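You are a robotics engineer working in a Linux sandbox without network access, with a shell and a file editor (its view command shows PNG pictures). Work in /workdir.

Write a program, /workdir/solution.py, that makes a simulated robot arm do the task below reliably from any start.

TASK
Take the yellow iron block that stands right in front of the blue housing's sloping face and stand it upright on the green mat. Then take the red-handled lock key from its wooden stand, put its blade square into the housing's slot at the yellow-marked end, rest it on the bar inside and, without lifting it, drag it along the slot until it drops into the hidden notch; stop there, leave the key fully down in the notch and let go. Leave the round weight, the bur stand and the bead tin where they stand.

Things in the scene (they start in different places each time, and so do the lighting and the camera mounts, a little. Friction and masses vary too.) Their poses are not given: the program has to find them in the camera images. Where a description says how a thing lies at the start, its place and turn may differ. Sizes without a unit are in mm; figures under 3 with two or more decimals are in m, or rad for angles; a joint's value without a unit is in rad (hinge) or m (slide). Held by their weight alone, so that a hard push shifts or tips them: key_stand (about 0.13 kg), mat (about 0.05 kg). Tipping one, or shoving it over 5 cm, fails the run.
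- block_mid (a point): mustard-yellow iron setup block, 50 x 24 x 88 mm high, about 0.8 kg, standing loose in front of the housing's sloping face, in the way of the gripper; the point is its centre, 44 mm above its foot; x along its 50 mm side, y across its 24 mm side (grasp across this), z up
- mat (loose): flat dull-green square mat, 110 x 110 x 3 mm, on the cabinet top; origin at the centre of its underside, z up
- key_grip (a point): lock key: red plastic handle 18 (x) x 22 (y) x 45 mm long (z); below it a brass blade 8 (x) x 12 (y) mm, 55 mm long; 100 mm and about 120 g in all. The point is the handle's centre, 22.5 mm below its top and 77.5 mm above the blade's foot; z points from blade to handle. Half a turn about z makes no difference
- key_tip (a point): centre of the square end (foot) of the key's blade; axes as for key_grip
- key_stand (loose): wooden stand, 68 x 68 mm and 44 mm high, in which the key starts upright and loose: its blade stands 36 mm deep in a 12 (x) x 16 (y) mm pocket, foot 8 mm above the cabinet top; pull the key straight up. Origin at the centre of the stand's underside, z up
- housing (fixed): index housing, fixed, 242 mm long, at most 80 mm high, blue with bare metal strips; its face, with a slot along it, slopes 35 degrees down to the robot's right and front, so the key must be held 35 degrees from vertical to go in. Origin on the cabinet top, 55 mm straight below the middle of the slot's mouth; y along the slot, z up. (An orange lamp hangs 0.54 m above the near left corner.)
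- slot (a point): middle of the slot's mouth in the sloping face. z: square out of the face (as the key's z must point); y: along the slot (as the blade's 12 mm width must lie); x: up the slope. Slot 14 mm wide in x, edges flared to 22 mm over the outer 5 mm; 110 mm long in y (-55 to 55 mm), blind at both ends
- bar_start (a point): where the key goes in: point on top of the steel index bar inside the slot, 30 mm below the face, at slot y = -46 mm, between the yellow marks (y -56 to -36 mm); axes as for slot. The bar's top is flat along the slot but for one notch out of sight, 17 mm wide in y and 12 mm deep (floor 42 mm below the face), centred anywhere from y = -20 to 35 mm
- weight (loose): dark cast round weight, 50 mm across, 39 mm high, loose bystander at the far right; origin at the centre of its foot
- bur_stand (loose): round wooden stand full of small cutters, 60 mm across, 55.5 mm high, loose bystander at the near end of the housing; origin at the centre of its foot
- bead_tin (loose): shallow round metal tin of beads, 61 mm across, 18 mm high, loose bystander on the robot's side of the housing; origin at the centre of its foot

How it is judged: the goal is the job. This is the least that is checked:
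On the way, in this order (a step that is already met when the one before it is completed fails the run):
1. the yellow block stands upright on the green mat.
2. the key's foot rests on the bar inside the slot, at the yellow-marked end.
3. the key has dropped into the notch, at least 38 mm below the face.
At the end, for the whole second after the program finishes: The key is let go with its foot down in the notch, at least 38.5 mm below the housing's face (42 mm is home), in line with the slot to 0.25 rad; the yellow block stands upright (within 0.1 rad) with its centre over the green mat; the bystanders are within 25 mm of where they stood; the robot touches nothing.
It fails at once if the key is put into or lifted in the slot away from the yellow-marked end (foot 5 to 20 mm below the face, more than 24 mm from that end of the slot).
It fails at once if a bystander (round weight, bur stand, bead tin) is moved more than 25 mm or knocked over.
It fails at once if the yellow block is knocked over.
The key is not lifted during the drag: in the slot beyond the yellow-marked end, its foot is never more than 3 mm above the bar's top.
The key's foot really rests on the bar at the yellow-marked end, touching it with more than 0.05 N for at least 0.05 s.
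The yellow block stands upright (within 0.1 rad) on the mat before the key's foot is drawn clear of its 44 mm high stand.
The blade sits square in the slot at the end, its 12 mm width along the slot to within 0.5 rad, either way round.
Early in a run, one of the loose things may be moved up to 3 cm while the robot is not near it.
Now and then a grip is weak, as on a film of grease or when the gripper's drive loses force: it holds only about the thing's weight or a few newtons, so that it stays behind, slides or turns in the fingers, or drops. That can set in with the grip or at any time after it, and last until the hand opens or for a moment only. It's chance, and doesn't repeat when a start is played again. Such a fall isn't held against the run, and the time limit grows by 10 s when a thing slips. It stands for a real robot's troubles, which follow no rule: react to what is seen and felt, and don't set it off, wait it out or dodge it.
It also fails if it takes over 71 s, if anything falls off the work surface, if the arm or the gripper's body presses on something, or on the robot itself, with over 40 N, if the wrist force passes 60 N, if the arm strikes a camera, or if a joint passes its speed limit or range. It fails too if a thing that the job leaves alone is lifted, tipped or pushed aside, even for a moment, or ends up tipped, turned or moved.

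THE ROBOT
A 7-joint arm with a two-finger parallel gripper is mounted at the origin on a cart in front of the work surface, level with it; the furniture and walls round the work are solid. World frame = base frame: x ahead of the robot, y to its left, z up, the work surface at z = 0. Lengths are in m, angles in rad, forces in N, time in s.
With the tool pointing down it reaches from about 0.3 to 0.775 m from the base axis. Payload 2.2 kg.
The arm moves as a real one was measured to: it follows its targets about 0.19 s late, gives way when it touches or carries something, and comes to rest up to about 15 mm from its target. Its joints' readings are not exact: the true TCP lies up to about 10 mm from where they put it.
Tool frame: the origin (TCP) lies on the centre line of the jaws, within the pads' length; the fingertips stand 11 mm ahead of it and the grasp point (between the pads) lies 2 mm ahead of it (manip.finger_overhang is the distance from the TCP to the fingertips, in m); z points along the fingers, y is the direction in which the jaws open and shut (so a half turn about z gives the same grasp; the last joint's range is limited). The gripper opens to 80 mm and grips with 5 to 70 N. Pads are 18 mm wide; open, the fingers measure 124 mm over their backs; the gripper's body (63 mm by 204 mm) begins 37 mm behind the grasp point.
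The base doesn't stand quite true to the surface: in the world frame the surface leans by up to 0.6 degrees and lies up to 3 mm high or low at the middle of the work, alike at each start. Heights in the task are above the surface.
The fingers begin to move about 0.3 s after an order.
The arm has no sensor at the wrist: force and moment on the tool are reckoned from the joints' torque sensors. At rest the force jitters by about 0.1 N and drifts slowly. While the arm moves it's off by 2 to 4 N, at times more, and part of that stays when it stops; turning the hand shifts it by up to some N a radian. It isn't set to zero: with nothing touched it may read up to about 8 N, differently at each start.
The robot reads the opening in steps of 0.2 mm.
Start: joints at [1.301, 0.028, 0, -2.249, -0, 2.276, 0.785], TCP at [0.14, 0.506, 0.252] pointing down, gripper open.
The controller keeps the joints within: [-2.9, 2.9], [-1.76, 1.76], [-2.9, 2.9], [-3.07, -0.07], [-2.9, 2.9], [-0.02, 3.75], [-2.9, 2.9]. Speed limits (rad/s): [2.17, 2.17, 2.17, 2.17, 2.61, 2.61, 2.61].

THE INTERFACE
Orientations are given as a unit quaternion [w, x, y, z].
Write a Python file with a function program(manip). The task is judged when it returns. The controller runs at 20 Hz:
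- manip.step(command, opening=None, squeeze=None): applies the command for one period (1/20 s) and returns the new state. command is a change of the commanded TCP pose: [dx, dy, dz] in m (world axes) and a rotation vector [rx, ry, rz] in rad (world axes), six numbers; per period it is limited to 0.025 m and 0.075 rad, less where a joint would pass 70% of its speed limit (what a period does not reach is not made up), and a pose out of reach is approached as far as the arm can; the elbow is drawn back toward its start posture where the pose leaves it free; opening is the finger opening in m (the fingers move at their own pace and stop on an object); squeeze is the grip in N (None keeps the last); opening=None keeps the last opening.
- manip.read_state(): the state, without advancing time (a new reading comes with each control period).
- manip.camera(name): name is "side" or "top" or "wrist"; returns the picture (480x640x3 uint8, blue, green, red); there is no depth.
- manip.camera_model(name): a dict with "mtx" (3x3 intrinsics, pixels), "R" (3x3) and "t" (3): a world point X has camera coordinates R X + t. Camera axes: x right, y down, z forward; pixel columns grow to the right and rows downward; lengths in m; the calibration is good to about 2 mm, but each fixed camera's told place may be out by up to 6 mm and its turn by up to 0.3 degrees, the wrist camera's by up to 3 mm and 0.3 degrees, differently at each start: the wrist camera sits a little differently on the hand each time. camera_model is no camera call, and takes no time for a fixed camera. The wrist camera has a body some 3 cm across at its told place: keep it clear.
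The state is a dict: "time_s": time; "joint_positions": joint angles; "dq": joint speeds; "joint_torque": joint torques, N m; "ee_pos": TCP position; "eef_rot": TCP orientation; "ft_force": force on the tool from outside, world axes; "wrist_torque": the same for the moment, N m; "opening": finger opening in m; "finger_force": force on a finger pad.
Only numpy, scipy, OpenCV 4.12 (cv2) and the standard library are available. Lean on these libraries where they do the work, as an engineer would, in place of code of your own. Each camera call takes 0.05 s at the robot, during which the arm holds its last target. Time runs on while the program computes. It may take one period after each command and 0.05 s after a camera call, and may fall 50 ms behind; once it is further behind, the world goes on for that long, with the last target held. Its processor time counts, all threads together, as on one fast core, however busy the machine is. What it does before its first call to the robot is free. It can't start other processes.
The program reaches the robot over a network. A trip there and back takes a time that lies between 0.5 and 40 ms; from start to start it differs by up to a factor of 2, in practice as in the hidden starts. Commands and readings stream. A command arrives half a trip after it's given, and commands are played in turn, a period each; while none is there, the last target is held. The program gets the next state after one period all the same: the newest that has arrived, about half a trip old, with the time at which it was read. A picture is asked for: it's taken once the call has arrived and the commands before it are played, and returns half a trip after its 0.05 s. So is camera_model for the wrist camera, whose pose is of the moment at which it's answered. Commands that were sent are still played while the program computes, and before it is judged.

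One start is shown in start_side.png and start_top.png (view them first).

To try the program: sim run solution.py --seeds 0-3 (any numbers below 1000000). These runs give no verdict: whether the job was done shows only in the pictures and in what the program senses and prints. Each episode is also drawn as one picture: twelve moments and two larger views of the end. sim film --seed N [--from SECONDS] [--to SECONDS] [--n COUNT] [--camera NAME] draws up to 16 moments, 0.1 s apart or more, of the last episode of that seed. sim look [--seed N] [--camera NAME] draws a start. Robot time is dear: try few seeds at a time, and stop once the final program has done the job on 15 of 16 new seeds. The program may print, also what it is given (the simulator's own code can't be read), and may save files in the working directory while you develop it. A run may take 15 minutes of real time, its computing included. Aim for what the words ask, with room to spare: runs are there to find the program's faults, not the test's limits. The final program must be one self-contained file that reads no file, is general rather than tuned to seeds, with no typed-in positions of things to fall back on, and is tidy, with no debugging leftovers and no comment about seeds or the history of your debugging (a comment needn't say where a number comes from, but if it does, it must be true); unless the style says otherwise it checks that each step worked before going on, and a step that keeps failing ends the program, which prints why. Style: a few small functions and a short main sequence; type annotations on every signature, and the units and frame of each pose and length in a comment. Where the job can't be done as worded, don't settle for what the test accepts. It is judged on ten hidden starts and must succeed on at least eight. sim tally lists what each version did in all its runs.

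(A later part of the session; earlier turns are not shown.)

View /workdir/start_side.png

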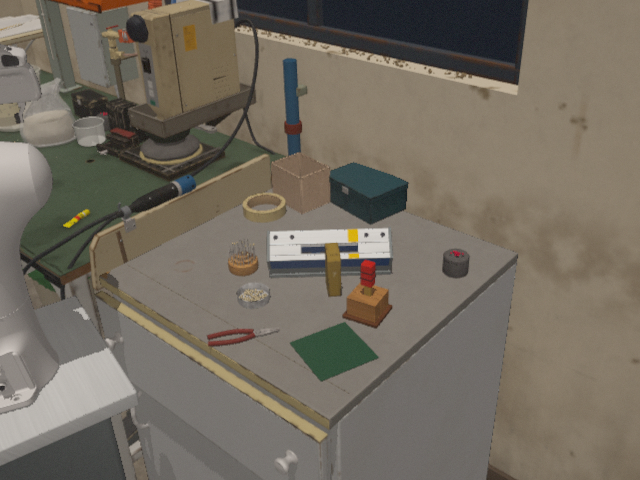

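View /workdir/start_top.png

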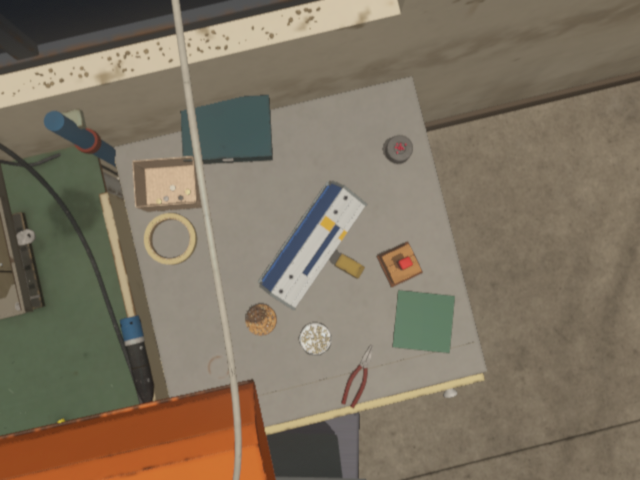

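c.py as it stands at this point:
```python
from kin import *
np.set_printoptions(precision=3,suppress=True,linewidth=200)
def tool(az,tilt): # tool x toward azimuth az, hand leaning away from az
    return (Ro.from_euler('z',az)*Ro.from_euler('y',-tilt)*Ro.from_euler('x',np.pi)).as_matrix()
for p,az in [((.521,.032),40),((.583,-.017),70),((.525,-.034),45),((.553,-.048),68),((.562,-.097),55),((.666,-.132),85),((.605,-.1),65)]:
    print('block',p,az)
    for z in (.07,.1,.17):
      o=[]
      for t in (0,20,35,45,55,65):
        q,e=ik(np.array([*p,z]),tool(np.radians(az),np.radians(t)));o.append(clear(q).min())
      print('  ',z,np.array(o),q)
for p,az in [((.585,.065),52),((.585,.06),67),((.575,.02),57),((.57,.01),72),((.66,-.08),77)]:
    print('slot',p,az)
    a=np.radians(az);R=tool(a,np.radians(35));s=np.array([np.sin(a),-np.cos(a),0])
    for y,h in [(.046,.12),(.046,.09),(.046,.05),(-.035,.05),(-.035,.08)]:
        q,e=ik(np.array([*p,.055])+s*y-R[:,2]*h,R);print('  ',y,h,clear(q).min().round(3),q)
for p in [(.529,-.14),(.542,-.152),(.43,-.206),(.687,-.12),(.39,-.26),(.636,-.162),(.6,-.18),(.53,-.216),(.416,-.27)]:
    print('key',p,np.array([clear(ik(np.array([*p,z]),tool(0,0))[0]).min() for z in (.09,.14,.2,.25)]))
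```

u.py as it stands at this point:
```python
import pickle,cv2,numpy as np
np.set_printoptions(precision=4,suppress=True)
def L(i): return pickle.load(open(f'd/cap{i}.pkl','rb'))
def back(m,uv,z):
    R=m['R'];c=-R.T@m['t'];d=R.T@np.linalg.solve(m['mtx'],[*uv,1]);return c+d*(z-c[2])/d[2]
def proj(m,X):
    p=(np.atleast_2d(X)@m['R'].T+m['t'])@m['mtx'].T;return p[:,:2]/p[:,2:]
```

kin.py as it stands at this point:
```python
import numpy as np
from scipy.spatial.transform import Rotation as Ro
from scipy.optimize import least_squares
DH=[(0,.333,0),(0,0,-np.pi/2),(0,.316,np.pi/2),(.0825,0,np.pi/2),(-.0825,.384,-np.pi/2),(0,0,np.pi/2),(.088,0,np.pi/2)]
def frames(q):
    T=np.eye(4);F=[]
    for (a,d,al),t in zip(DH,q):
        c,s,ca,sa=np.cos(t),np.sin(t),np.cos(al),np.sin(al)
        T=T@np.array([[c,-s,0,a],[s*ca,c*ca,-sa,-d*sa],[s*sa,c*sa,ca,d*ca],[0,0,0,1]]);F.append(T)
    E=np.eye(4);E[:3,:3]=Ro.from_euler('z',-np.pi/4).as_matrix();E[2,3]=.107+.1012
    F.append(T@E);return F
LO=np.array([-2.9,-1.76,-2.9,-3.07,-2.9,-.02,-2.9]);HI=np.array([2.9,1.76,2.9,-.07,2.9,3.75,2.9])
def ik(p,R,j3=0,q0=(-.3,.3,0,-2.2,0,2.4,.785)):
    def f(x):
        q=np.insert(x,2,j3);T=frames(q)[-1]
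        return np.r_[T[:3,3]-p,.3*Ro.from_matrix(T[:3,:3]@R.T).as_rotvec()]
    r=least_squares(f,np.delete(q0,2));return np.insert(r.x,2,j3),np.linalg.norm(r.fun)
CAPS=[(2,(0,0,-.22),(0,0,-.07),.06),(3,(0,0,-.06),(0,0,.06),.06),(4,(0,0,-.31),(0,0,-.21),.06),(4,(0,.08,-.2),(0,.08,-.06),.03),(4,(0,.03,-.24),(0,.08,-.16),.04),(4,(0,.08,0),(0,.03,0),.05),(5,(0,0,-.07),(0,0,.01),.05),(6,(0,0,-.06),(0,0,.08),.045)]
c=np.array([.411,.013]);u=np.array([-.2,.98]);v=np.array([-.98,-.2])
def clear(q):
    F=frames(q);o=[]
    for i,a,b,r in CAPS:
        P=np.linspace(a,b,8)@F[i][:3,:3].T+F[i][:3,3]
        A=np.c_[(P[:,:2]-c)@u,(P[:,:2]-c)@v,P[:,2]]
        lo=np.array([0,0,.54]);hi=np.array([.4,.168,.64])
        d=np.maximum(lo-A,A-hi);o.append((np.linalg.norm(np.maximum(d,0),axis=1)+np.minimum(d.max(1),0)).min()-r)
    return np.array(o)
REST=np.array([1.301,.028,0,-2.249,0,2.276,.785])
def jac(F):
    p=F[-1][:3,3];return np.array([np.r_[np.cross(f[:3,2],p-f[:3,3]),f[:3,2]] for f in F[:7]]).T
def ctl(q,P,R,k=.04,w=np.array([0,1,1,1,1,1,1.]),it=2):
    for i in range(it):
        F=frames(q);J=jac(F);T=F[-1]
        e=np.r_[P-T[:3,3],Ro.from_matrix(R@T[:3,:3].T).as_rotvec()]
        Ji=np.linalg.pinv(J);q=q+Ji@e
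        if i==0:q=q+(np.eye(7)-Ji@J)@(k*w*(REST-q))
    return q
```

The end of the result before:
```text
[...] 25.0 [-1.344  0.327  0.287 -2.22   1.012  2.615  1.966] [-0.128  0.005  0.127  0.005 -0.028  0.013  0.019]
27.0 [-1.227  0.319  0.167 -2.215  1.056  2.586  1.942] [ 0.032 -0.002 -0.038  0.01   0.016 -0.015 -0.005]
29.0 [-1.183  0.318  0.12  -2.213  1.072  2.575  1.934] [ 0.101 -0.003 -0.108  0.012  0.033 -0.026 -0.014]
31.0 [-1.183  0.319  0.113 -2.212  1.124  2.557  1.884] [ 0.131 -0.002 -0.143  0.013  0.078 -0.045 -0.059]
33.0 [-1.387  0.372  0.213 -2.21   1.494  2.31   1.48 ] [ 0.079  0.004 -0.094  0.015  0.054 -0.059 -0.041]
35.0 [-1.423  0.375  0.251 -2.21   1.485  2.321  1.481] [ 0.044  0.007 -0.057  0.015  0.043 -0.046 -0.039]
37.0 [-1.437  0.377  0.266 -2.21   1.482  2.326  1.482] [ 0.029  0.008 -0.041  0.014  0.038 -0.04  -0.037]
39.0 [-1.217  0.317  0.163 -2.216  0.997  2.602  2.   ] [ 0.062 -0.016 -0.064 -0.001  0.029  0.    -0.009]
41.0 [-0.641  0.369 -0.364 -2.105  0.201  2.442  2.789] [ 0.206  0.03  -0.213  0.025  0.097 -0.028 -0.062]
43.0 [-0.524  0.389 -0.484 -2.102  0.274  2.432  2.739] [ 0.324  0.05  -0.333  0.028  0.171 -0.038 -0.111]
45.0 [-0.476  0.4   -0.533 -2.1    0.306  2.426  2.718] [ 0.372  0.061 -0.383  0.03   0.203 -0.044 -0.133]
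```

```bash
cd /workdir; cat > f.py <<'E'
from kin import *
import pickle
np.set_printoptions(precision=3,suppress=True,linewidth=200)
log=pickle.load(open('d/e2.pkl','rb'))
Q=np.array([l[0]['joint_positions'] for l in log]);t=np.array([l[0]['time_s'] for l in log])
A=[];b=[]
for i in range(10,len(Q)-10,10):
    q=Q[i];n=np.linalg.svd(jac(frames(q)))[2][-1];n*=np.sign(n[2])
    a=n@(Q[i+5]-Q[i-5])/(t[i+5]-t[i-5]);A.append(n*(REST-q));b.append(a)
    if i%20==0:print(round(t[i],1),round(a,3),n,A[-1])
A=np.array(A);b=np.array(b)
for c in ([0,1,2,3,4,5,6],[1,2,3,4,5,6],[2,4,6],[2,4],[2]):
    x=np.linalg.lstsq(A[:,c],b,rcond=None)[0];print(c,x,np.std(A[:,c]@x-b))
E
python3 f.py
```

```text
1.0 0.0 [-0.631 -0.     0.673 -0.     0.309  0.    -0.228] [-0. -0. -0. -0.  0. -0.  0.]
2.0 0.027 [-0.54   0.008  0.636 -0.001  0.448  0.003 -0.32 ] [-0.042  0.004  0.022 -0.001  0.005 -0.     0.003]
3.0 0.022 [-0.532  0.081  0.627 -0.019  0.455  0.065 -0.325] [-0.401  0.042  0.214 -0.013  0.11  -0.01   0.051]
4.0 0.011 [-0.502  0.184  0.585 -0.04   0.478  0.154 -0.343] [-0.758  0.108  0.38  -0.027  0.233 -0.018  0.115]
5.0 0.005 [-0.492  0.212  0.569 -0.045  0.484  0.178 -0.349] [-0.833  0.131  0.402 -0.03   0.26  -0.017  0.133]
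6.0 0.286 [-0.7    0.038  0.704 -0.001  0.091  0.002 -0.067] [-1.112  0.004  0.506 -0.     0.003 -0.     0.002]
7.0 0.223 [-0.648 -0.092  0.669 -0.009 -0.289  0.029  0.198] [-1.19   0.023  0.316  0.001  0.046 -0.003  0.019]
8.0 0.171 [-0.655 -0.063  0.674 -0.007 -0.276  0.023  0.188] [-1.294  0.016  0.224  0.001  0.037 -0.002  0.018]
9.0 0.12 [-0.659 -0.043  0.677 -0.005 -0.268  0.016  0.184] [-1.364  0.011  0.158  0.001  0.026 -0.001  0.013]
10.0 0.081 [-0.661 -0.03   0.679 -0.004 -0.262  0.012  0.18 ] [-1.413  0.007  0.112  0.001  0.019 -0.001  0.01 ]
11.0 0.082 [-0.662 -0.021  0.68  -0.003 -0.259  0.009  0.178] [-1.448  0.005  0.078  0.     0.015 -0.001  0.009]
12.0 0.004 [-0.655  0.023  0.652 -0.03  -0.308  0.088  0.207] [-1.626 -0.005 -0.111 -0.     0.18  -0.037  0.233]
13.0 -0.01 [-0.648  0.067  0.665 -0.036 -0.282  0.158  0.164] [-1.752 -0.02  -0.236  0.     0.27  -0.06   0.315]
14.0 -0.003 [-0.648  0.067  0.667 -0.036 -0.279  0.159  0.162] [-1.753 -0.02  -0.236  0.     0.27  -0.06   0.311]
15.0 -0.019 [-0.649  0.067  0.667 -0.035 -0.277  0.16   0.16 ] [-1.752 -0.02  -0.234  0.     0.269 -0.059  0.308]
16.0 -0.016 [-0.65   0.064  0.669 -0.035 -0.275  0.16   0.158] [-1.747 -0.019 -0.226  0.     0.268 -0.059  0.304]
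17.0 -0.012 [-0.65   0.062  0.669 -0.035 -0.273  0.16   0.156] [-1.742 -0.018 -0.22   0.     0.267 -0.059  0.301]
18.0 -0.009 [-0.65   0.061  0.67  -0.034 -0.271  0.16   0.155] [-1.739 -0.018 -0.216  0.     0.266 -0.058  0.299]
19.0 -0.007 [-0.651  0.06   0.671 -0.034 -0.27   0.16   0.154] [-1.736 -0.017 -0.212  0.     0.266 -0.058  0.298]
20.0 -0.011 [-0.652  0.058  0.672 -0.034 -0.267  0.161  0.151] [-1.734 -0.017 -0.208  0.     0.265 -0.058  0.29 ]
21.0 0.041 [-0.655  0.041  0.677 -0.032 -0.254  0.161  0.14 ] [-1.693 -0.012 -0.156  0.001  0.259 -0.056  0.141]
22.0 0.048 [-0.656  0.035  0.679 -0.031 -0.25   0.161  0.136] [-1.674 -0.01  -0.134  0.001  0.257 -0.055  0.048]
23.0 0.074 [-0.657  0.026  0.681 -0.03  -0.245  0.161  0.132] [-1.652 -0.008 -0.107  0.001  0.254 -0.053 -0.073]
24.0 0.007 [-0.658  0.023  0.681 -0.03  -0.243  0.161  0.13 ] [-1.643 -0.007 -0.096  0.001  0.252 -0.052 -0.151]
25.0 0.042 [-0.658  0.026  0.681 -0.03  -0.243  0.161  0.131] [-1.651 -0.008 -0.105  0.001  0.253 -0.052 -0.152]
26.0 0.031 [-0.657  0.031  0.681 -0.03  -0.244  0.161  0.131] [-1.667 -0.009 -0.124  0.001  0.253 -0.053 -0.152]
27.0 0.023 [-0.657  0.036  0.681 -0.03  -0.244  0.162  0.131] [-1.679 -0.01  -0.137  0.001  0.254 -0.053 -0.153]
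28.0 0.017 [-0.656  0.039  0.681 -0.03  -0.245  0.162  0.132] [-1.688 -0.011 -0.147  0.001  0.255 -0.053 -0.153]
29.0 0.013 [-0.656  0.041  0.68  -0.03  -0.245  0.162  0.132] [-1.694 -0.012 -0.154  0.001  0.255 -0.053 -0.153]
30.0 0.01 [-0.656  0.043  0.68  -0.031 -0.246  0.162  0.133] [-1.699 -0.013 -0.16   0.001  0.255 -0.053 -0.154]
31.0 0.044 [-0.656  0.045  0.68  -0.031 -0.247  0.162  0.133] [-1.705 -0.013 -0.166  0.001  0.256 -0.053 -0.155]
32.0 -0.018 [-0.659  0.065  0.695 -0.017 -0.189  0.196  0.065] [-1.787 -0.02  -0.209  0.     0.247 -0.042 -0.057]
33.0 -0.002 [-0.658  0.073  0.697 -0.008 -0.169  0.216  0.031] [-1.821 -0.025 -0.214  0.     0.243 -0.02  -0.023]
34.0 -0.0 [-0.658  0.073  0.697 -0.008 -0.168  0.216  0.031] [-1.821 -0.025 -0.214  0.     0.243 -0.02  -0.023]
35.0 -0.0 [-0.658  0.073  0.697 -0.008 -0.168  0.216  0.031] [-1.821 -0.025 -0.214  0.     0.243 -0.02  -0.023]
36.0 -0.0 [-0.658  0.073  0.697 -0.008 -0.168  0.216  0.03 ] [-1.821 -0.025 -0.214  0.     0.243 -0.02  -0.022]
37.0 -0.0 [-0.658  0.073  0.697 -0.008 -0.168  0.216  0.03 ] [-1.821 -0.025 -0.214  0.     0.242 -0.019 -0.022]
38.0 -0.001 [-0.658  0.073  0.697 -0.008 -0.168  0.216  0.03 ] [-1.821 -0.025 -0.214  0.     0.242 -0.019 -0.022]
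39.0 0.024 [-0.654  0.052  0.684 -0.028 -0.236  0.18   0.115] [-1.722 -0.016 -0.178  0.001  0.264 -0.052 -0.123]
40.0 0.045 [-0.638  0.001  0.632 -0.02  -0.359  0.058  0.246] [-1.493 -0.    -0.016  0.001  0.113 -0.019 -0.456]
41.0 -0.029 [-0.639 -0.033  0.644 -0.007 -0.346  0.021  0.237] [-1.373  0.01   0.096  0.001  0.036 -0.004 -0.489]
42.0 -0.0 [-0.639 -0.034  0.644 -0.007 -0.346  0.021  0.237] [-1.373  0.01   0.097  0.001  0.036 -0.004 -0.489]
43.0 0.0 [-0.639 -0.034  0.644 -0.007 -0.346  0.021  0.237] [-1.373  0.01   0.097  0.001  0.036 -0.004 -0.489]
44.0 -0.0 [-0.639 -0.034  0.644 -0.007 -0.346  0.021  0.237] [-1.373  0.01   0.097  0.001  0.036 -0.004 -0.489]
45.0 0.0 [-0.639 -0.034  0.644 -0.007 -0.346  0.021  0.237] [-1.373  0.01   0.097  0.001  0.036 -0.004 -0.489]
[0, 1, 2, 3, 4, 5, 6] [ 0.062  1.429  0.746 24.841  1.45   2.334  0.139] 0.03368943573973528
[1, 2, 3, 4, 5, 6] [ 0.288  0.621 13.982  0.673  1.2    0.148] 0.03888953112986238
[2, 4, 6] [0.312 0.225 0.043] 0.060845356864825534
[2, 4] [0.302 0.226] 0.06172307158263547
[2] [0.174] 0.0626865636864803
```

```bash
cd /workdir; cat >> kin.py <<'E'
W=np.array([0,1,1,1,1,1,0.])
def eq(p,R,q0=None):
    q=np.array([np.arctan2(p[1],p[0])-.3,.4,0.1,-2.1,.3,2.4,.785]) if q0 is None else q0.copy()
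    for i in range(60):
        F=frames(q);J=jac(F);T=F[-1]
        e=np.r_[p-T[:3,3],Ro.from_matrix(R@T[:3,:3].T).as_rotvec()]
        Ji=np.linalg.pinv(J);d=Ji@e+(np.eye(7)-Ji@J)@(.6*W*(REST-q));q=q+d/max(1,np.abs(d).max()/.3)
        if np.abs(d).max()<1e-3:break
    return q
def tool(az,tilt,side=0):
    return (Ro.from_euler('z',az)*Ro.from_euler('y',-tilt)*Ro.from_euler('x',np.pi+side)).as_matrix()
E
cat > c.py <<'E'
from kin import *
np.set_printoptions(precision=3,suppress=True,linewidth=200)
for p,az in [((.521,.032),40),((.583,-.017),70),((.525,-.034),45),((.553,-.048),68),((.562,-.097),55),((.666,-.132),85),((.605,-.1),65)]:
    print('block',p,az)
    for z in (.07,.12):
      o=[]
      for t in (0,20,35,45,55,65,75):
        q=eq(np.array([*p,z]),tool(np.radians(az),np.radians(t)));o.append(clear(q).min())
        if t==55:qq=q
      print('  ',z,np.array(o),qq)
for p,az in [((.585,.065),52),((.585,.06),67),((.575,.02),57),((.57,.01),72),((.66,-.08),77)]:
    print('slot',p,az)
    a=np.radians(az);R=tool(a,np.radians(35));s=np.array([np.sin(a),-np.cos(a),0])
    for y,h in [(.046,.1),(.046,.05),(-.035,.05)]:
        o=[]
        for t,sd in ((35,0),(50,0),(65,0),(75,0),(35,-30),(35,30)):
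            q=eq(np.array([*p,.055])+s*y-R[:,2]*h,tool(a,np.radians(t),np.radians(sd)));o.append(clear(q).min())
            if t==65:qq=q
        print('  ',y,h,np.array(o),qq)
for p in [(.529,-.14),(.687,-.12),(.39,-.26),(.636,-.162)]:
  for az in (0,45,90,135):
    print('key',p,az,np.array([[clear(eq(np.array([*p,z]),tool(np.radians(az),np.radians(t)))).min() for z in (.09,.15)] for t in (0,15,30,45)]).ravel())
E
python3 c.py
```

```text
block (0.521, 0.032) 40
   0.07 [-0.08  -0.015  0.033  0.081  0.148  0.238  0.275] [-1.165  1.044  0.845 -2.524 -0.541  3.623 -0.122]
   0.12 [-0.091 -0.073  0.054  0.092  0.14   0.197 -0.009] [-1.252  0.924  0.959 -2.587 -0.539  3.567 -0.033]
block (0.583, -0.017) 70
   0.07 [-0.059 -0.046 -0.037 -0.023 -0.001  0.029  0.065] [-0.699  0.675  0.495 -2.051  1.079  2.375 -1.658]
   0.12 [-0.058 -0.023 -0.022 -0.023 -0.017  0.006  0.038] [-0.648  0.534  0.435 -2.09   1.111  2.29  -1.603]
block (0.525, -0.034) 45
   0.07 [-0.049 -0.007  0.097  0.165  0.212  0.257  0.023] [-1.483  1.179  1.043 -2.496 -0.223  3.287 -0.636]
   0.12 [-0.057 -0.039 -0.04  -0.026 -0.003 -0.002  0.003] [-0.38   0.302  0.159 -2.392  1.757  2.395 -1.818]
block (0.553, -0.048) 68
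   0.07 [-0.045 -0.031 -0.024 -0.014  0.008  0.04   0.076] [-0.752  0.618  0.465 -2.13   1.114  2.345 -1.719]
   0.12 [-0.045 -0.011 -0.008 -0.01  -0.005  0.016  0.05 ] [-0.689  0.473  0.395 -2.169  1.141  2.255 -1.659]
block (0.562, -0.097) 55
   0.07 [-0.051 -0.028 -0.007 -0.003  0.017  0.049  0.087] [-0.786  0.609  0.441 -2.132  1.293  2.415 -1.745]
   0.12 [-0.026 -0.01  -0.006 -0.006  0.002  0.024  0.058] [-0.725  0.465  0.375 -2.177  1.298  2.337 -1.664]
block (0.666, -0.132) 85
   0.07 [-0.03  -0.014  0.024  0.052  0.083  0.114  0.146] [-0.717  1.032  0.429 -1.363  0.561  1.919 -1.43 ]
   0.12 [-0.055 -0.037  0.002  0.03   0.06   0.09   0.121] [-0.728  0.933  0.434 -1.406  0.583  1.879 -1.396]
block (0.605, -0.1) 65
   0.07 [-0.071 -0.045 -0.006  0.017  0.041  0.071  0.104] [-0.836  0.756  0.518 -1.93   0.947  2.353 -1.568]
   0.12 [-0.049 -0.034 -0.019 -0.002  0.02   0.048  0.079] [-0.804  0.624  0.478 -1.967  0.987  2.277 -1.524]
slot (0.585, 0.065) 52
   0.046 0.1 [-0.023 -0.014 -0.018 -0.008 -0.04  -0.039] [-0.539  0.445  0.332 -2.206  1.656  2.277 -1.81 ]
   0.046 0.05 [ 0.017  0.136  0.225  0.258 -0.069 -0.04 ] [-1.352  1.357  1.174 -2.265  0.094  3.125 -0.974]
   -0.035 0.05 [ 0.045  0.139  0.213 -0.032 -0.06  -0.04 ] [-1.391  1.366  1.1   -2.485 -0.272  3.318 -0.685]
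slot (0.585, 0.06) 67
   0.046 0.1 [-0.023 -0.025 -0.004  0.026  0.008 -0.042] [-0.716  0.592  0.494 -2.036  1.23   2.208 -1.662]
   0.046 0.05 [-0.044 -0.036 -0.     0.033 -0.026 -0.027] [-0.694  0.717  0.536 -1.985  1.239  2.3   -1.709]
   -0.035 0.05 [-0.04  -0.024 -0.028  0.001 -0.053 -0.056] [-0.576  0.53   0.413 -2.238  1.465  2.23  -1.886]
slot (0.575, 0.02) 57
   0.046 0.1 [-0.009 -0.011  0.     0.028 -0.015 -0.027] [-0.728  0.501  0.421 -2.148  1.413  2.224 -1.744]
   0.046 0.05 [-0.03  -0.031 -0.     0.036 -0.048 -0.024] [-0.712  0.635  0.469 -2.082  1.441  2.31  -1.806]
   -0.035 0.05 [-0.042 -0.016 -0.021  0.001 -0.055 -0.039] [-0.557  0.466  0.339 -2.321  1.655  2.232 -1.959]
slot (0.57, 0.01) 72
   0.046 0.1 [-0.022 -0.01   0.026  0.056  0.091 -0.024] [-0.828  0.644  0.512 -1.965  1.028  2.102 -1.614]
   0.046 0.05 [-0.038 -0.011  0.03   0.062  0.059 -0.013] [-0.799  0.751  0.543 -1.937  1.033  2.195 -1.652]
   -0.035 0.05 [-0.012 -0.017  0.005  0.041  0.027 -0.05 ] [-0.753  0.563  0.461 -2.206  1.215  2.16  -1.831]
slot (0.66, -0.08) 77
   0.046 0.1 [0.007 0.047 0.089 0.117 0.065 0.129] [-0.806  1.021  0.521 -1.324  0.689  1.868 -1.352]
   0.046 0.05 [0.014 0.054 0.097 0.126 0.086 0.137] [-0.765  1.085  0.523 -1.323  0.692  1.939 -1.383]
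   -0.035 0.05 [-0.016  0.022  0.067  0.098  0.129  0.034] [-0.861  0.865  0.521 -1.724  0.804  2.027 -1.554]
key (0.529, -0.14) 0 [-0.027 -0.008 -0.014 -0.01  -0.003  0.036  0.002  0.01 ]
key (0.529, -0.14) 45 [-0.027 -0.008 -0.01   0.004 -0.     0.016 -0.001  0.018]
key (0.529, -0.14) 90 [-0.027 -0.008 -0.023  0.002 -0.012 -0.003  0.02   0.009]
key (0.529, -0.14) 135 [-0.027 -0.008 -0.04  -0.015 -0.043 -0.039 -0.001 -0.022]
key (0.687, -0.12) 0 [-0.027 -0.053 -0.048 -0.065 -0.051 -0.054 -0.018 -0.038]
key (0.687, -0.12) 45 [-0.027 -0.053 -0.044 -0.065 -0.014 -0.035  0.03  -0.002]
key (0.687, -0.12) 90 [-0.027 -0.053 -0.02  -0.048  0.012 -0.014  0.055  0.029]
key (0.687, -0.12) 135 [-0.027 -0.053  0.008 -0.018  0.061  0.048  0.091  0.078]
key (0.39, -0.26) 0 [0.025 0.041 0.055 0.049 0.146 0.044 0.206 0.065]
key (0.39, -0.26) 45 [0.025 0.041 0.038 0.061 0.046 0.061 0.068 0.062]
key (0.39, -0.26) 90 [0.025 0.041 0.03  0.05  0.044 0.044 0.074 0.06 ]
key (0.39, -0.26) 135 [0.025 0.041 0.015 0.039 0.01  0.017 0.025 0.016]
key (0.636, -0.162) 0 [-0.056 -0.058 -0.063 -0.039 -0.024 -0.022  0.01   0.007]
key (0.636, -0.162) 45 [-0.056 -0.058 -0.042 -0.039  0.002 -0.014  0.035  0.007]
key (0.636, -0.162) 90 [-0.056 -0.058 -0.034 -0.048  0.005 -0.013  0.049  0.027]
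key (0.636, -0.162) 135 [-0.056 -0.058 -0.026 -0.052  0.032  0.006  0.118  0.105]
```

```bash
cd /workdir; cat > c.py <<'E'
from u import *
for i in range(12):
    d=L(i);h=cv2.cvtColor(d['top'],cv2.COLOR_BGR2HSV)
    m=cv2.inRange(h,(3,150,50),(14,255,255));m[:350]=0;m[:,320:]=0
    m=cv2.morphologyEx(m,cv2.MORPH_OPEN,np.ones((3,3)))
    ys,xs=np.nonzero(m);P=np.array([back(d['top_m'],p,.54) for p in np.c_[xs,ys][::3]])
    a=P[:,:2]@np.array([[.98,.2],[-.2,.98]]).T;print(i,np.percentile(a[:,0],99.9),np.percentile(a[:,1],.1))
E
python3 c.py
cat > e3.py <<'E'
import numpy as np, cv2, pickle
from scipy.spatial.transform import Rotation as Ro
np.set_printoptions(precision=3,suppress=True,linewidth=200)
def program(manip):
    s=manip.read_state(); pics=[]
    rot=lambda s:Ro.from_quat(s['eef_rot'],scalar_first=True)
    P=s['ee_pos'].copy(); R=rot(s)
    def tool(az,tilt,spin): return Ro.from_euler('z',az)*Ro.from_euler('y',-tilt)*Ro.from_euler('z',spin)*Ro.from_euler('x',np.pi)
    def go(r,a,z,yaw,T,tilt=0,spin=0,hold=5):
        nonlocal P,R,s
        r0=np.hypot(*P[:2]);a0=np.arctan2(P[1],P[0]);z0=P[2];R0=R;w=(tool(yaw,tilt,spin)*R0.inv()).as_rotvec()
        n=int(T*20)
        for i in range(1,n+hold+1):
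            u=min(1,i/n);u=u*u*(3-2*u)
            rr=r0+(r-r0)*u;aa=a0+(a-a0)*u
            p=np.array([rr*np.cos(aa),rr*np.sin(aa),z0+(z-z0)*u]);Rn=Ro.from_rotvec(w*u)*R0
            s=manip.step(np.r_[p-P,(Rn*R.inv()).as_rotvec()]);P=p;R=Rn
        print(round(s['time_s'],2),P-s['ee_pos'],(R*rot(s).inv()).as_rotvec(),s['joint_positions'],s['ft_force'])
    def pic():
        pics.append({'s':s,**{n:manip.camera(n) for n in ['side','top','wrist']},**{n+'_m':manip.camera_model(n) for n in ['side','top','wrist']}})
    go(.32,1.3,.2,1.3,1.2);go(.32,-1,.2,-1,3);go(.55,-.9,.25,-.5,2,hold=10);pic()
    go(.55,-.9,.3,.8,3,1.0);go(.5,-.85,.42,1.5,3,1.85,hold=10);pic()
    go(.46,-.65,.48,1.7,3,1.85,hold=10);pic()
    go(.55,-.55,.40,2.0,3,2.0,hold=10);pic()
    pickle.dump(pics,open('/workdir/d/e3.pkl','wb'))
E
sim run e3.py --seeds 0; python3 -c "
import pickle,cv2,numpy as np
p=pickle.load(open('d/e3.pkl','rb'));cv2.imwrite('t.png',np.vstack([np.hstack([p[0]['top'],p[1]['wrist']]),np.hstack([p[2]['wrist'],p[3]['wrist']])]))"
```

View /workdir/t.png

```text
0 0.4051155281932602 -0.0721778460066494
1 0.39916885485417086 -0.06706164011582011
2 0.4003066336917293 -0.07616021830259521
3 0.40479328448694296 -0.0729615877467254
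4 0.40145190318233875 -0.07244321001446713
5 0.3989360199977732 -0.06900275989515472
6 0.3994105492518868 -0.0746808763031772
7 0.39975918994125526 -0.07432350951371143
8 0.40866304953785537 -0.07119112968000327
9 0.40025788861427086 -0.07501111679901351
10 0.40138623937066614 -0.07266423552084494
11 0.3951634262920661 -0.07274534524730486
seed 0: ran (22.97 s)
  peaks (forces smoothed over 0.04 s; joint_speed as a share of its limit): {'wrist_N': 0.98, 'joint_speed': 0.41}
  printed:
    1.45 [ 0.    -0.     0.002] [ 0.026 -0.007 -0.001] [ 1.301 -0.473  0.    -2.924  0.     2.424  0.785] [ 1.903  2.038 -3.774]
    4.7 [-0.004 -0.002  0.004] [-0.004  0.003 -0.013] [-0.394 -0.589 -0.707 -2.917 -0.537  2.37   1.165] [  3.879 -11.333  -3.573]
    7.2 [ 0.001 -0.003  0.003] [ 0.018 -0.001  0.008] [-0.428  0.101 -0.473 -2.186  0.045  2.289  0.366] [ 6.931 -7.388 -3.445]
    10.63 [ 0.002 -0.003  0.005] [ 0.013 -0.029  0.009] [-1.112  0.256 -0.078 -1.936  0.874  1.62  -1.507] [ 3.319 -2.208  3.96 ]
    14.13 [-0.002 -0.006  0.004] [ 0.017 -0.003  0.01 ] [-1.533  0.69   0.493 -1.497  0.979  0.69  -1.298] [-1.702 -6.606  4.7  ]
    17.81 [-0.     0.002  0.006] [ 0.009  0.014 -0.011] [-1.567  0.593  0.736 -1.619  0.986  0.69  -1.217] [-2.688 -9.433  2.929]
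    21.48 [-0.003 -0.004 -0.   ] [-0.005 -0.006  0.021] [-1.246  1.133  0.806 -1.132  0.986  0.643 -0.874] [-0.305 -6.935  4.67 ]
seed 0 drawn, picture: /workdir/pics/film_15_0.png
1 run
```

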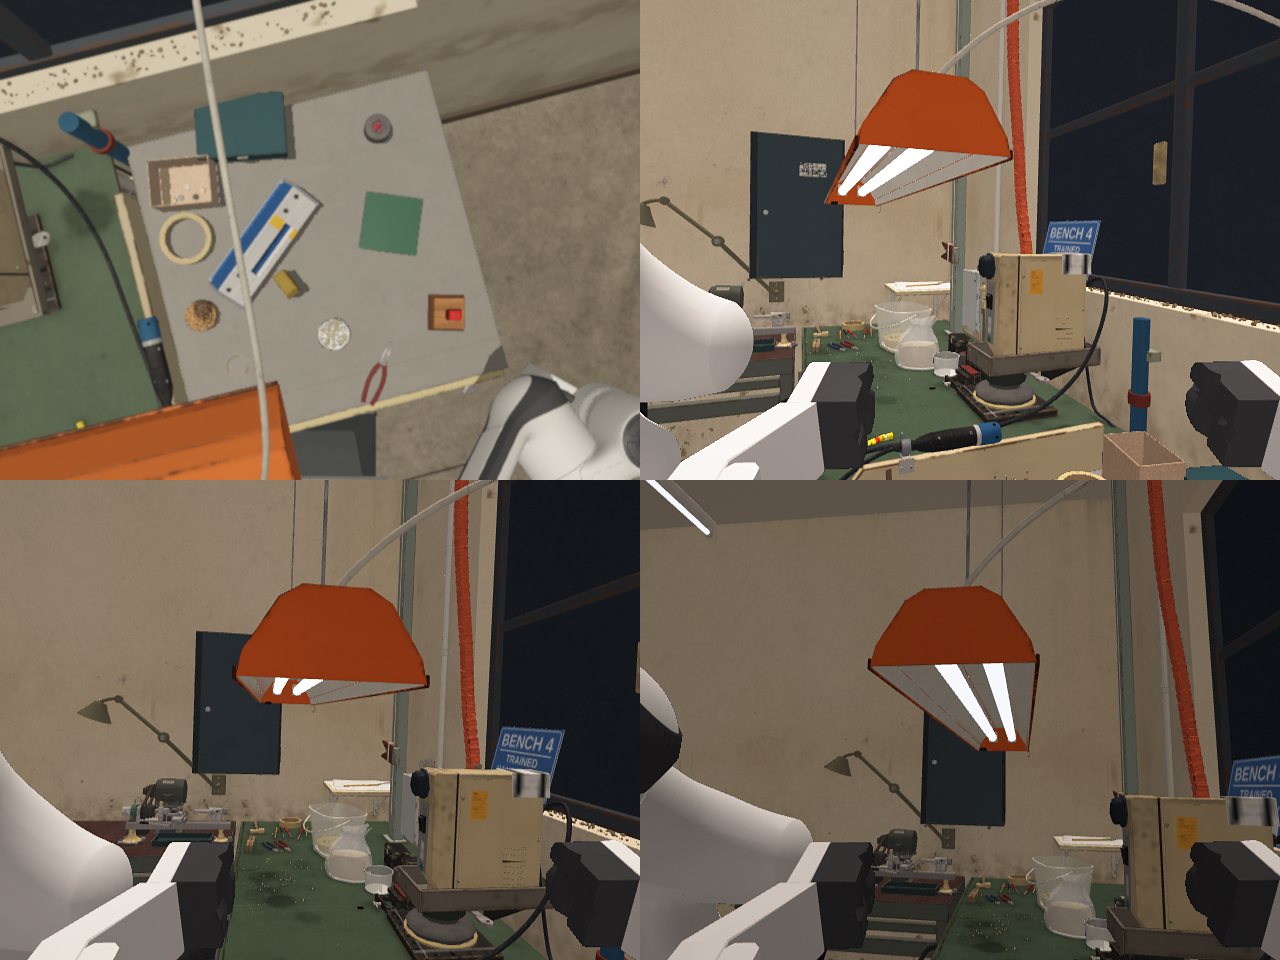

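```bash
cd /workdir; cat > c.py <<'E'
from u import *
p=pickle.load(open('d/e3.pkl','rb'))
def tri(obs):
    A=np.zeros((3,3));b=np.zeros(3)
    for m,uv in obs:
        R=m['R'];c=-R.T@m['t'];d=R.T@np.linalg.solve(m['mtx'],[*uv,1]);d/=np.linalg.norm(d);M=np.eye(3)-np.outer(d,d);A+=M;b+=M@c
    X=np.linalg.solve(A,b);return X,[np.linalg.norm(proj(m,X)-uv).round(1) for m,uv in obs]
for nm,uv in dict(nearbot=[(215,146),(234,198),(229,187)],farbot=[(371,160),(429,207),(398,187)],neartop=[(273,70),(303,104),(283,109)],fartop=[(327,77),(371,109),(341,106)],nearsh=[(255,79),(274,116),(264,121)],farsh=[(346,95),(394,124),(361,118)],endnear=[(186,202),(238,222),(341,270)],endfar=[(234,205),(309,223),(388,271)]).items():
    print(nm,*tri([(p[i+1]['wrist_m'],uv[i]) for i in range(3)]))
E
python3 c.py
```

```text
nearbot [ 0.2363 -0.0225  0.5392] [np.float64(0.9), np.float64(1.4), np.float64(1.0)]
farbot [0.4067 0.021  0.5333] [np.float64(0.9), np.float64(1.5), np.float64(1.0)]
neartop [ 0.2947 -0.0118  0.6208] [np.float64(0.5), np.float64(0.6), np.float64(0.4)]
fartop [0.3533 0.0044 0.62  ] [np.float64(1.1), np.float64(1.0), np.float64(0.5)]
nearsh [ 0.2741 -0.0179  0.609 ] [np.float64(2.0), np.float64(3.4), np.float64(1.2)]
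farsh [0.3742 0.0066 0.6043] [np.float64(1.3), np.float64(2.2), np.float64(0.7)]
endnear [-0.0109  0.871   0.5225] [np.float64(5.0), np.float64(16.6), np.float64(12.2)]
endfar [0.1163 1.1285 0.5269] [np.float64(2.2), np.float64(0.3), np.float64(2.1)]
```

```bash
cd /workdir; sed -i 's/^c=np.array.*/c=np.array([.407,.021]);u=np.array([-.247,.969]);v=np.array([-.969,-.247])/; s/lo=np.array(\[0,0,.54\]);hi=np.array(\[.4,.168,.64\])/lo=np.array([0,0,.536]);hi=np.array([1.1,.176,.621])/' kin.py; cat > c.py <<'E'
from kin import *
np.set_printoptions(precision=3,suppress=True,linewidth=200)
print(clear([-0.196,0.072,-0.163,-2.378,0.008,2.448,0.78]),clear([0.07,0.003,-0.516,-2.437,-0.008,2.448,0.805]),clear(REST))
azs=range(-30,136,15)
for p in [(.521,.032,.07),(.60,.0,.13),(.54,.06,.1),(.56,-.08,.11),(.666,-.132,.07),(.687,-.12,.14),(.54,-.15,.14),(.62,-.2,.1)]:
    print(p);print('   ',' '.join(f'{a:9d}' for a in azs))
    for t in (0,15,25,35,45,55,65,75):
        o=[]
        for az in azs:
            q=eq(np.array(p),tool(np.radians(az),np.radians(t)),np.array([-1.3,1.1,1.05,-2.3,0,3.1,0]))
            o.append(f'{clear(q).min()*1000:4.0f}/{q[2]:4.1f}' if (q[:6]>LO[:6]+.1).all() and (q[:6]<HI[:6]-.1).all() else '    -    ')
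        print(f'{t:3d}',*o)
E
python3 c.py
```

```text
[ 0.148  0.043 -0.001 -0.014 -0.008  0.114  0.119  0.175] [ 0.163  0.064  0.021 -0.002  0.005  0.119  0.124  0.192] [ 0.16   0.069  0.026  0.075  0.083  0.033  0.026 -0.029]
(0.521, 0.032, 0.07)
          -30       -15         0        15        30        45        60        75        90       105       120       135
  0  -84/-0.0  -83/-0.0  -83/ 0.0  -83/ 0.0  -83/ 0.0  -83/ 0.0  -83/ 0.0  -83/ 0.0  -83/ 0.0  -83/ 0.0  -83/ 0.0  -83/ 0.0
 15  -72/-0.3  -70/-0.2  -70/-0.0  -67/ 0.1  -48/ 0.3  -41/ 0.4  -43/ 0.3  -45/ 0.3  -46/ 0.2  -46/ 0.2  -49/ 0.2  -53/ 0.1
 25  -46/-0.6  -51/-0.4  -52/-0.1  -46/ 0.2  -32/ 0.5  -10/ 0.7  -12/ 0.7  -34/ 0.4  -40/ 0.3  -48/ 0.3  -57/ 0.2  -65/ 0.2
 35  -61/-0.7  -64/-0.3     -         -      -26/ 0.5   47/ 0.8   66/ 1.0  -37/ 0.4  -43/ 0.3  -54/ 0.3  -66/ 0.2  -78/ 0.2
 45  -62/-0.7     -         -         -         -      107/ 0.9  135/ 1.0  -40/ 0.4  -46/ 0.4  -56/ 0.3  -61/ 0.3  -58/ 0.2
 55     -         -         -         -         -      179/ 0.9  187/ 1.1  -38/ 0.4  -27/ 0.4  -27/ 0.4  -33/ 0.3  -29/ 0.3
 65     -         -         -         -         -      237/ 1.0  234/ 1.1   -8/ 0.5    5/ 0.5    4/ 0.4    2/ 0.4    9/ 0.3
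 75  170/-0.9     -         -         -         -         -      246/ 1.1   33/ 0.6   39/ 0.5   39/ 0.5   40/ 0.4   50/ 0.3
(0.6, 0.0, 0.13)
          -30       -15         0        15        30        45        60        75        90       105       120       135
  0  -62/ 0.0  -62/ 0.0  -62/ 0.0  -62/ 0.0  -62/ 0.0  -62/ 0.0  -62/ 0.0  -62/ 0.0  -62/ 0.0  -62/ 0.0  -62/ 0.0  -62/ 0.0
 15  -84/-0.2  -76/-0.1  -65/ 0.0  -55/ 0.1  -46/ 0.2  -40/ 0.2  -40/ 0.2  -44/ 0.2  -49/ 0.2  -56/ 0.1  -62/ 0.1  -68/ 0.1
 25  -89/-0.5  -86/-0.3  -66/-0.0  -31/ 0.3  -25/ 0.5  -29/ 0.4  -34/ 0.3  -41/ 0.3  -50/ 0.2  -60/ 0.2  -71/ 0.2  -77/ 0.1
 35  -57/-0.8  -62/-0.4  -64/ 0.0  -34/ 0.5    8/ 0.8   24/ 0.9  -32/ 0.4  -40/ 0.3  -51/ 0.3  -65/ 0.3  -71/ 0.2  -54/ 0.2
 45  -66/-0.8  -72/-0.4     -      -51/ 0.4   48/ 0.8  102/ 1.1  -34/ 0.4  -40/ 0.4  -46/ 0.4  -44/ 0.3  -43/ 0.3  -25/ 0.2
 55  -55/-0.8     -         -         -       79/ 0.8  155/ 1.1  -36/ 0.4  -28/ 0.5  -20/ 0.4  -16/ 0.4   -7/ 0.3   15/ 0.3
 65     -         -         -         -         -      203/ 1.2  -28/ 0.4   -2/ 0.5    9/ 0.5   16/ 0.4   31/ 0.4   58/ 0.3
 75     -         -         -         -         -      232/ 1.2    3/ 0.5   30/ 0.6   40/ 0.6   50/ 0.5   70/ 0.4  105/ 0.4
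(0.54, 0.06, 0.1)
          -30       -15         0        15        30        45        60        75        90       105       120       135
  0  -99/-0.0  -99/ 0.0  -99/ 0.0  -99/ 0.0  -99/ 0.0  -99/ 0.0  -99/ 0.0  -99/ 0.0  -99/ 0.0  -99/ 0.0  -99/ 0.0  -99/ 0.0
 15  -93/-0.3  -91/-0.2  -90/-0.1  -90/ 0.1  -79/ 0.2  -74/ 0.3  -71/ 0.3  -69/ 0.2  -67/ 0.2  -65/ 0.2  -66/ 0.1  -69/ 0.1
 25  -69/-0.7  -70/-0.5  -73/-0.2  -69/ 0.2  -25/ 0.6  -13/ 0.7  -56/ 0.4  -51/ 0.3  -45/ 0.3  -43/ 0.2  -52/ 0.2  -61/ 0.2
 35  -79/-0.0  -47/-0.5  -49/-0.1  -49/ 0.2  -31/ 0.6   27/ 0.9   42/ 1.0  -36/ 0.3  -38/ 0.3  -50/ 0.3  -63/ 0.2  -76/ 0.2
 45  -46/-0.9     -         -         -         -       79/ 0.9  108/ 1.1  -35/ 0.3  -43/ 0.4  -57/ 0.3  -74/ 0.3  -63/ 0.2
 55  -26/-0.9     -         -         -         -      138/ 1.0  156/ 1.1  -39/ 0.4  -46/ 0.4  -46/ 0.4  -49/ 0.3  -36/ 0.3
 65   44/-1.0     -         -         -         -      208/ 1.0  205/ 1.2  -34/ 0.5  -19/ 0.5  -16/ 0.4  -15/ 0.4   -2/ 0.3
 75  149/-1.0     -         -         -         -      255/ 1.1  239/ 1.2    1/ 0.5   15/ 0.5   18/ 0.5   22/ 0.4   38/ 0.4
(0.56, -0.08, 0.11)
          -30       -15         0        15        30        45        60        75        90       105       120       135
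  0  -42/ 0.0  -42/ 0.0  -42/ 0.0  -42/ 0.0  -42/ 0.0  -42/ 0.0  -42/ 0.0  -42/ 0.0  -42/ 0.0  -42/ 0.0  -42/ 0.0  -42/ 0.0
 15  -44/-0.2  -35/-0.1  -30/ 0.1  -26/ 0.2  -25/ 0.2  -26/ 0.2  -29/ 0.2  -33/ 0.2  -38/ 0.2  -44/ 0.1  -50/ 0.1  -55/ 0.1
 25  -75/-0.5  -49/-0.2  -28/ 0.2  -10/ 0.5    2/ 0.7  -17/ 0.4  -23/ 0.3  -30/ 0.3  -38/ 0.2  -48/ 0.2  -58/ 0.2  -68/ 0.1
 35  -68/-0.6  -58/-0.2  -39/ 0.2   13/ 0.6   73/ 0.9   72/ 1.0  -21/ 0.4  -27/ 0.3  -34/ 0.3  -41/ 0.2  -45/ 0.2  -54/ 0.1
 45     -         -         -         -      130/ 1.0  152/ 1.1  -19/ 0.4  -14/ 0.4  -13/ 0.3  -15/ 0.3  -19/ 0.2  -21/ 0.2
 55     -         -         -         -      187/ 1.0  199/ 1.2   -5/ 0.4   10/ 0.4   14/ 0.4   13/ 0.4   14/ 0.3   19/ 0.2
 65     -         -         -         -      231/ 1.0  243/ 1.2   22/ 0.5   41/ 0.5   43/ 0.5   45/ 0.4   51/ 0.3   64/ 0.3
 75     -         -         -         -      268/ 1.1  263/ 1.2   58/ 0.5   73/ 0.6   75/ 0.5   78/ 0.4   90/ 0.4  100/ 0.3
(0.666, -0.132, 0.07)
          -30       -15         0        15        30        45        60        75        90       105       120       135
  0  -34/-0.0  -34/ 0.0  -34/ 0.0  -34/ 0.0  -34/ 0.0  -34/ 0.0  -34/ 0.0  -34/ 0.0  -34/ 0.0  -34/ 0.0  -34/ 0.0  -34/ 0.0
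 15  -48/-0.1  -50/-0.0  -53/ 0.1  -54/ 0.1  -48/ 0.2  -42/ 0.2  -36/ 0.2  -30/ 0.2  -24/ 0.1  -17/ 0.1  -10/ 0.1   -3/ 0.1
 25  -49/-0.3  -49/-0.1  -53/ 0.2  -28/ 0.3  -18/ 0.4  -17/ 0.3  -14/ 0.3   -9/ 0.3   -1/ 0.2   10/ 0.2   22/ 0.2   30/ 0.1
 35  -44/-0.4  -39/-0.1  -26/ 0.3   25/ 0.5   42/ 0.7   16/ 0.5   11/ 0.4   16/ 0.3   27/ 0.3   42/ 0.2   55/ 0.2   66/ 0.1
 45  -28/-0.5  -21/-0.1   -3/ 0.3   76/ 0.7  118/ 0.9   43/ 0.6   35/ 0.5   43/ 0.4   57/ 0.4   78/ 0.3  100/ 0.3  132/ 0.2
 55     -         -         -      119/ 0.7  189/ 1.0   45/ 0.6   60/ 0.5   71/ 0.5   88/ 0.4  110/ 0.4  155/ 0.3  140/ 0.3
 65     -         -         -         -      240/ 1.1   63/ 0.6   87/ 0.6  100/ 0.5  122/ 0.5  159/ 0.4  167/ 0.4  151/ 0.3
 75     -         -         -         -         -       94/ 0.6  116/ 0.6  129/ 0.6  151/ 0.5     -      180/ 0.5  163/ 0.4
(0.687, -0.12, 0.14)
          -30       -15         0        15        30        45        60        75        90       105       120       135
  0  -53/ 0.0  -53/ 0.0  -53/ 0.0  -53/ 0.0  -53/ 0.0  -53/ 0.0  -53/ 0.0  -53/ 0.0  -53/ 0.0  -53/ 0.0  -53/ 0.0  -53/ 0.0
 15  -73/-0.1  -75/-0.0  -77/ 0.0  -77/ 0.1  -71/ 0.1  -65/ 0.2  -60/ 0.2  -55/ 0.2  -47/ 0.1  -37/ 0.1  -27/ 0.1  -18/ 0.1
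 25  -75/-0.2  -77/-0.1  -72/ 0.1  -62/ 0.3  -52/ 0.3  -45/ 0.3  -39/ 0.3  -33/ 0.2  -24/ 0.2  -11/ 0.2    6/ 0.2   25/ 0.1
 35  -75/-0.5  -73/-0.1  -57/ 0.3  -12/ 0.5  -11/ 0.6  -22/ 0.4  -18/ 0.4  -10/ 0.3    3/ 0.3   23/ 0.3   49/ 0.2   85/ 0.2
 45  -67/-0.6  -62/-0.2  -36/ 0.3   46/ 0.7   77/ 0.9   -1/ 0.5    5/ 0.5   15/ 0.4   32/ 0.4   61/ 0.3  108/ 0.3  108/ 0.2
 55  -44/-0.6     -         -       84/ 0.8  150/ 1.1   10/ 0.5   28/ 0.5   41/ 0.5   62/ 0.4  100/ 0.4  132/ 0.4  118/ 0.3
 65     -         -         -         -      217/ 1.2   26/ 0.5   53/ 0.6   69/ 0.5   94/ 0.5  159/ 0.5  147/ 0.5  131/ 0.4
 75     -         -         -         -      250/ 1.3   51/ 0.6   80/ 0.6   97/ 0.6  125/ 0.5  173/ 0.6  163/ 0.6  146/ 0.5
(0.54, -0.15, 0.14)
          -30       -15         0        15        30        45        60        75        90       105       120       135
  0  -20/ 0.0  -20/ 0.0  -20/ 0.0  -20/ 0.0  -20/ 0.0  -20/ 0.0  -20/ 0.0  -20/ 0.0  -20/ 0.0  -20/ 0.0  -20/ 0.0  -20/ 0.0
 15  -13/-0.1   -9/ 0.0   -5/ 0.1   -3/ 0.2   -4/ 0.2   -6/ 0.2   -9/ 0.2  -14/ 0.1  -19/ 0.1  -25/ 0.1  -31/ 0.1  -37/ 0.1
 25  -38/-0.4  -11/ 0.0   10/ 0.5   16/ 0.6    3/ 0.3   -1/ 0.3   -5/ 0.2  -12/ 0.2  -20/ 0.2  -29/ 0.2  -40/ 0.1  -51/ 0.1
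 35  -66/-0.5  -22/ 0.0   15/ 0.5   82/ 0.9  110/ 1.1    0/ 0.3   -3/ 0.3   -7/ 0.3  -12/ 0.3  -19/ 0.2  -27/ 0.2  -36/ 0.1
 45     -         -         -      117/ 0.9  152/ 1.1    0/ 0.3    4/ 0.3    8/ 0.3    8/ 0.3    4/ 0.3   -2/ 0.2  -10/ 0.2
 55     -         -         -         -      193/ 1.2    5/ 0.3   20/ 0.4   32/ 0.4   35/ 0.4   31/ 0.3   28/ 0.3   28/ 0.2
 65     -         -         -         -      237/ 1.2   21/ 0.4   47/ 0.5   61/ 0.5   63/ 0.4   61/ 0.4   65/ 0.3   72/ 0.2
 75     -         -         -         -      259/ 1.2   52/ 0.5   81/ 0.5   92/ 0.5   92/ 0.5   93/ 0.4  103/ 0.4  111/ 0.3
(0.62, -0.2, 0.1)
          -30       -15         0        15        30        45        60        75        90       105       120       135
  0  -58/ 0.0  -58/ 0.0  -58/ 0.0  -58/ 0.0  -58/ 0.0  -58/ 0.0  -58/ 0.0  -58/ 0.0  -58/ 0.0  -58/ 0.0  -58/ 0.0  -58/ 0.0
 15  -74/-0.1  -62/ 0.0  -51/ 0.1  -42/ 0.2  -35/ 0.2  -30/ 0.2  -27/ 0.2  -25/ 0.2  -24/ 0.1  -24/ 0.1  -25/ 0.1  -26/ 0.1
 25  -75/-0.2  -58/ 0.0  -24/ 0.3   -5/ 0.4   -4/ 0.4   -5/ 0.3   -4/ 0.3   -2/ 0.2    1/ 0.2    4/ 0.2    7/ 0.1    9/ 0.1
 35  -67/-0.3  -48/ 0.1   18/ 0.4   67/ 0.7   54/ 0.7   21/ 0.5   20/ 0.4   23/ 0.3   28/ 0.3   35/ 0.2   45/ 0.2   51/ 0.1
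 45  -51/-0.3     -       42/ 0.4  128/ 0.8  144/ 1.0   40/ 0.5   45/ 0.4   49/ 0.4   57/ 0.3   71/ 0.3   83/ 0.2  110/ 0.2
 55     -         -         -      183/ 0.9  215/ 1.1   57/ 0.5   70/ 0.5   77/ 0.4   89/ 0.4  109/ 0.3  172/ 0.5  123/ 0.3
 65     -         -         -      234/ 1.0  248/ 1.2   81/ 0.6   98/ 0.6  106/ 0.5  121/ 0.4  145/ 0.4  154/ 0.4  140/ 0.3
 75     -         -         -      263/ 1.1  265/ 1.2  111/ 0.6  128/ 0.6  136/ 0.5  154/ 0.5  183/ 0.5  166/ 0.5  180/ 0.6
```

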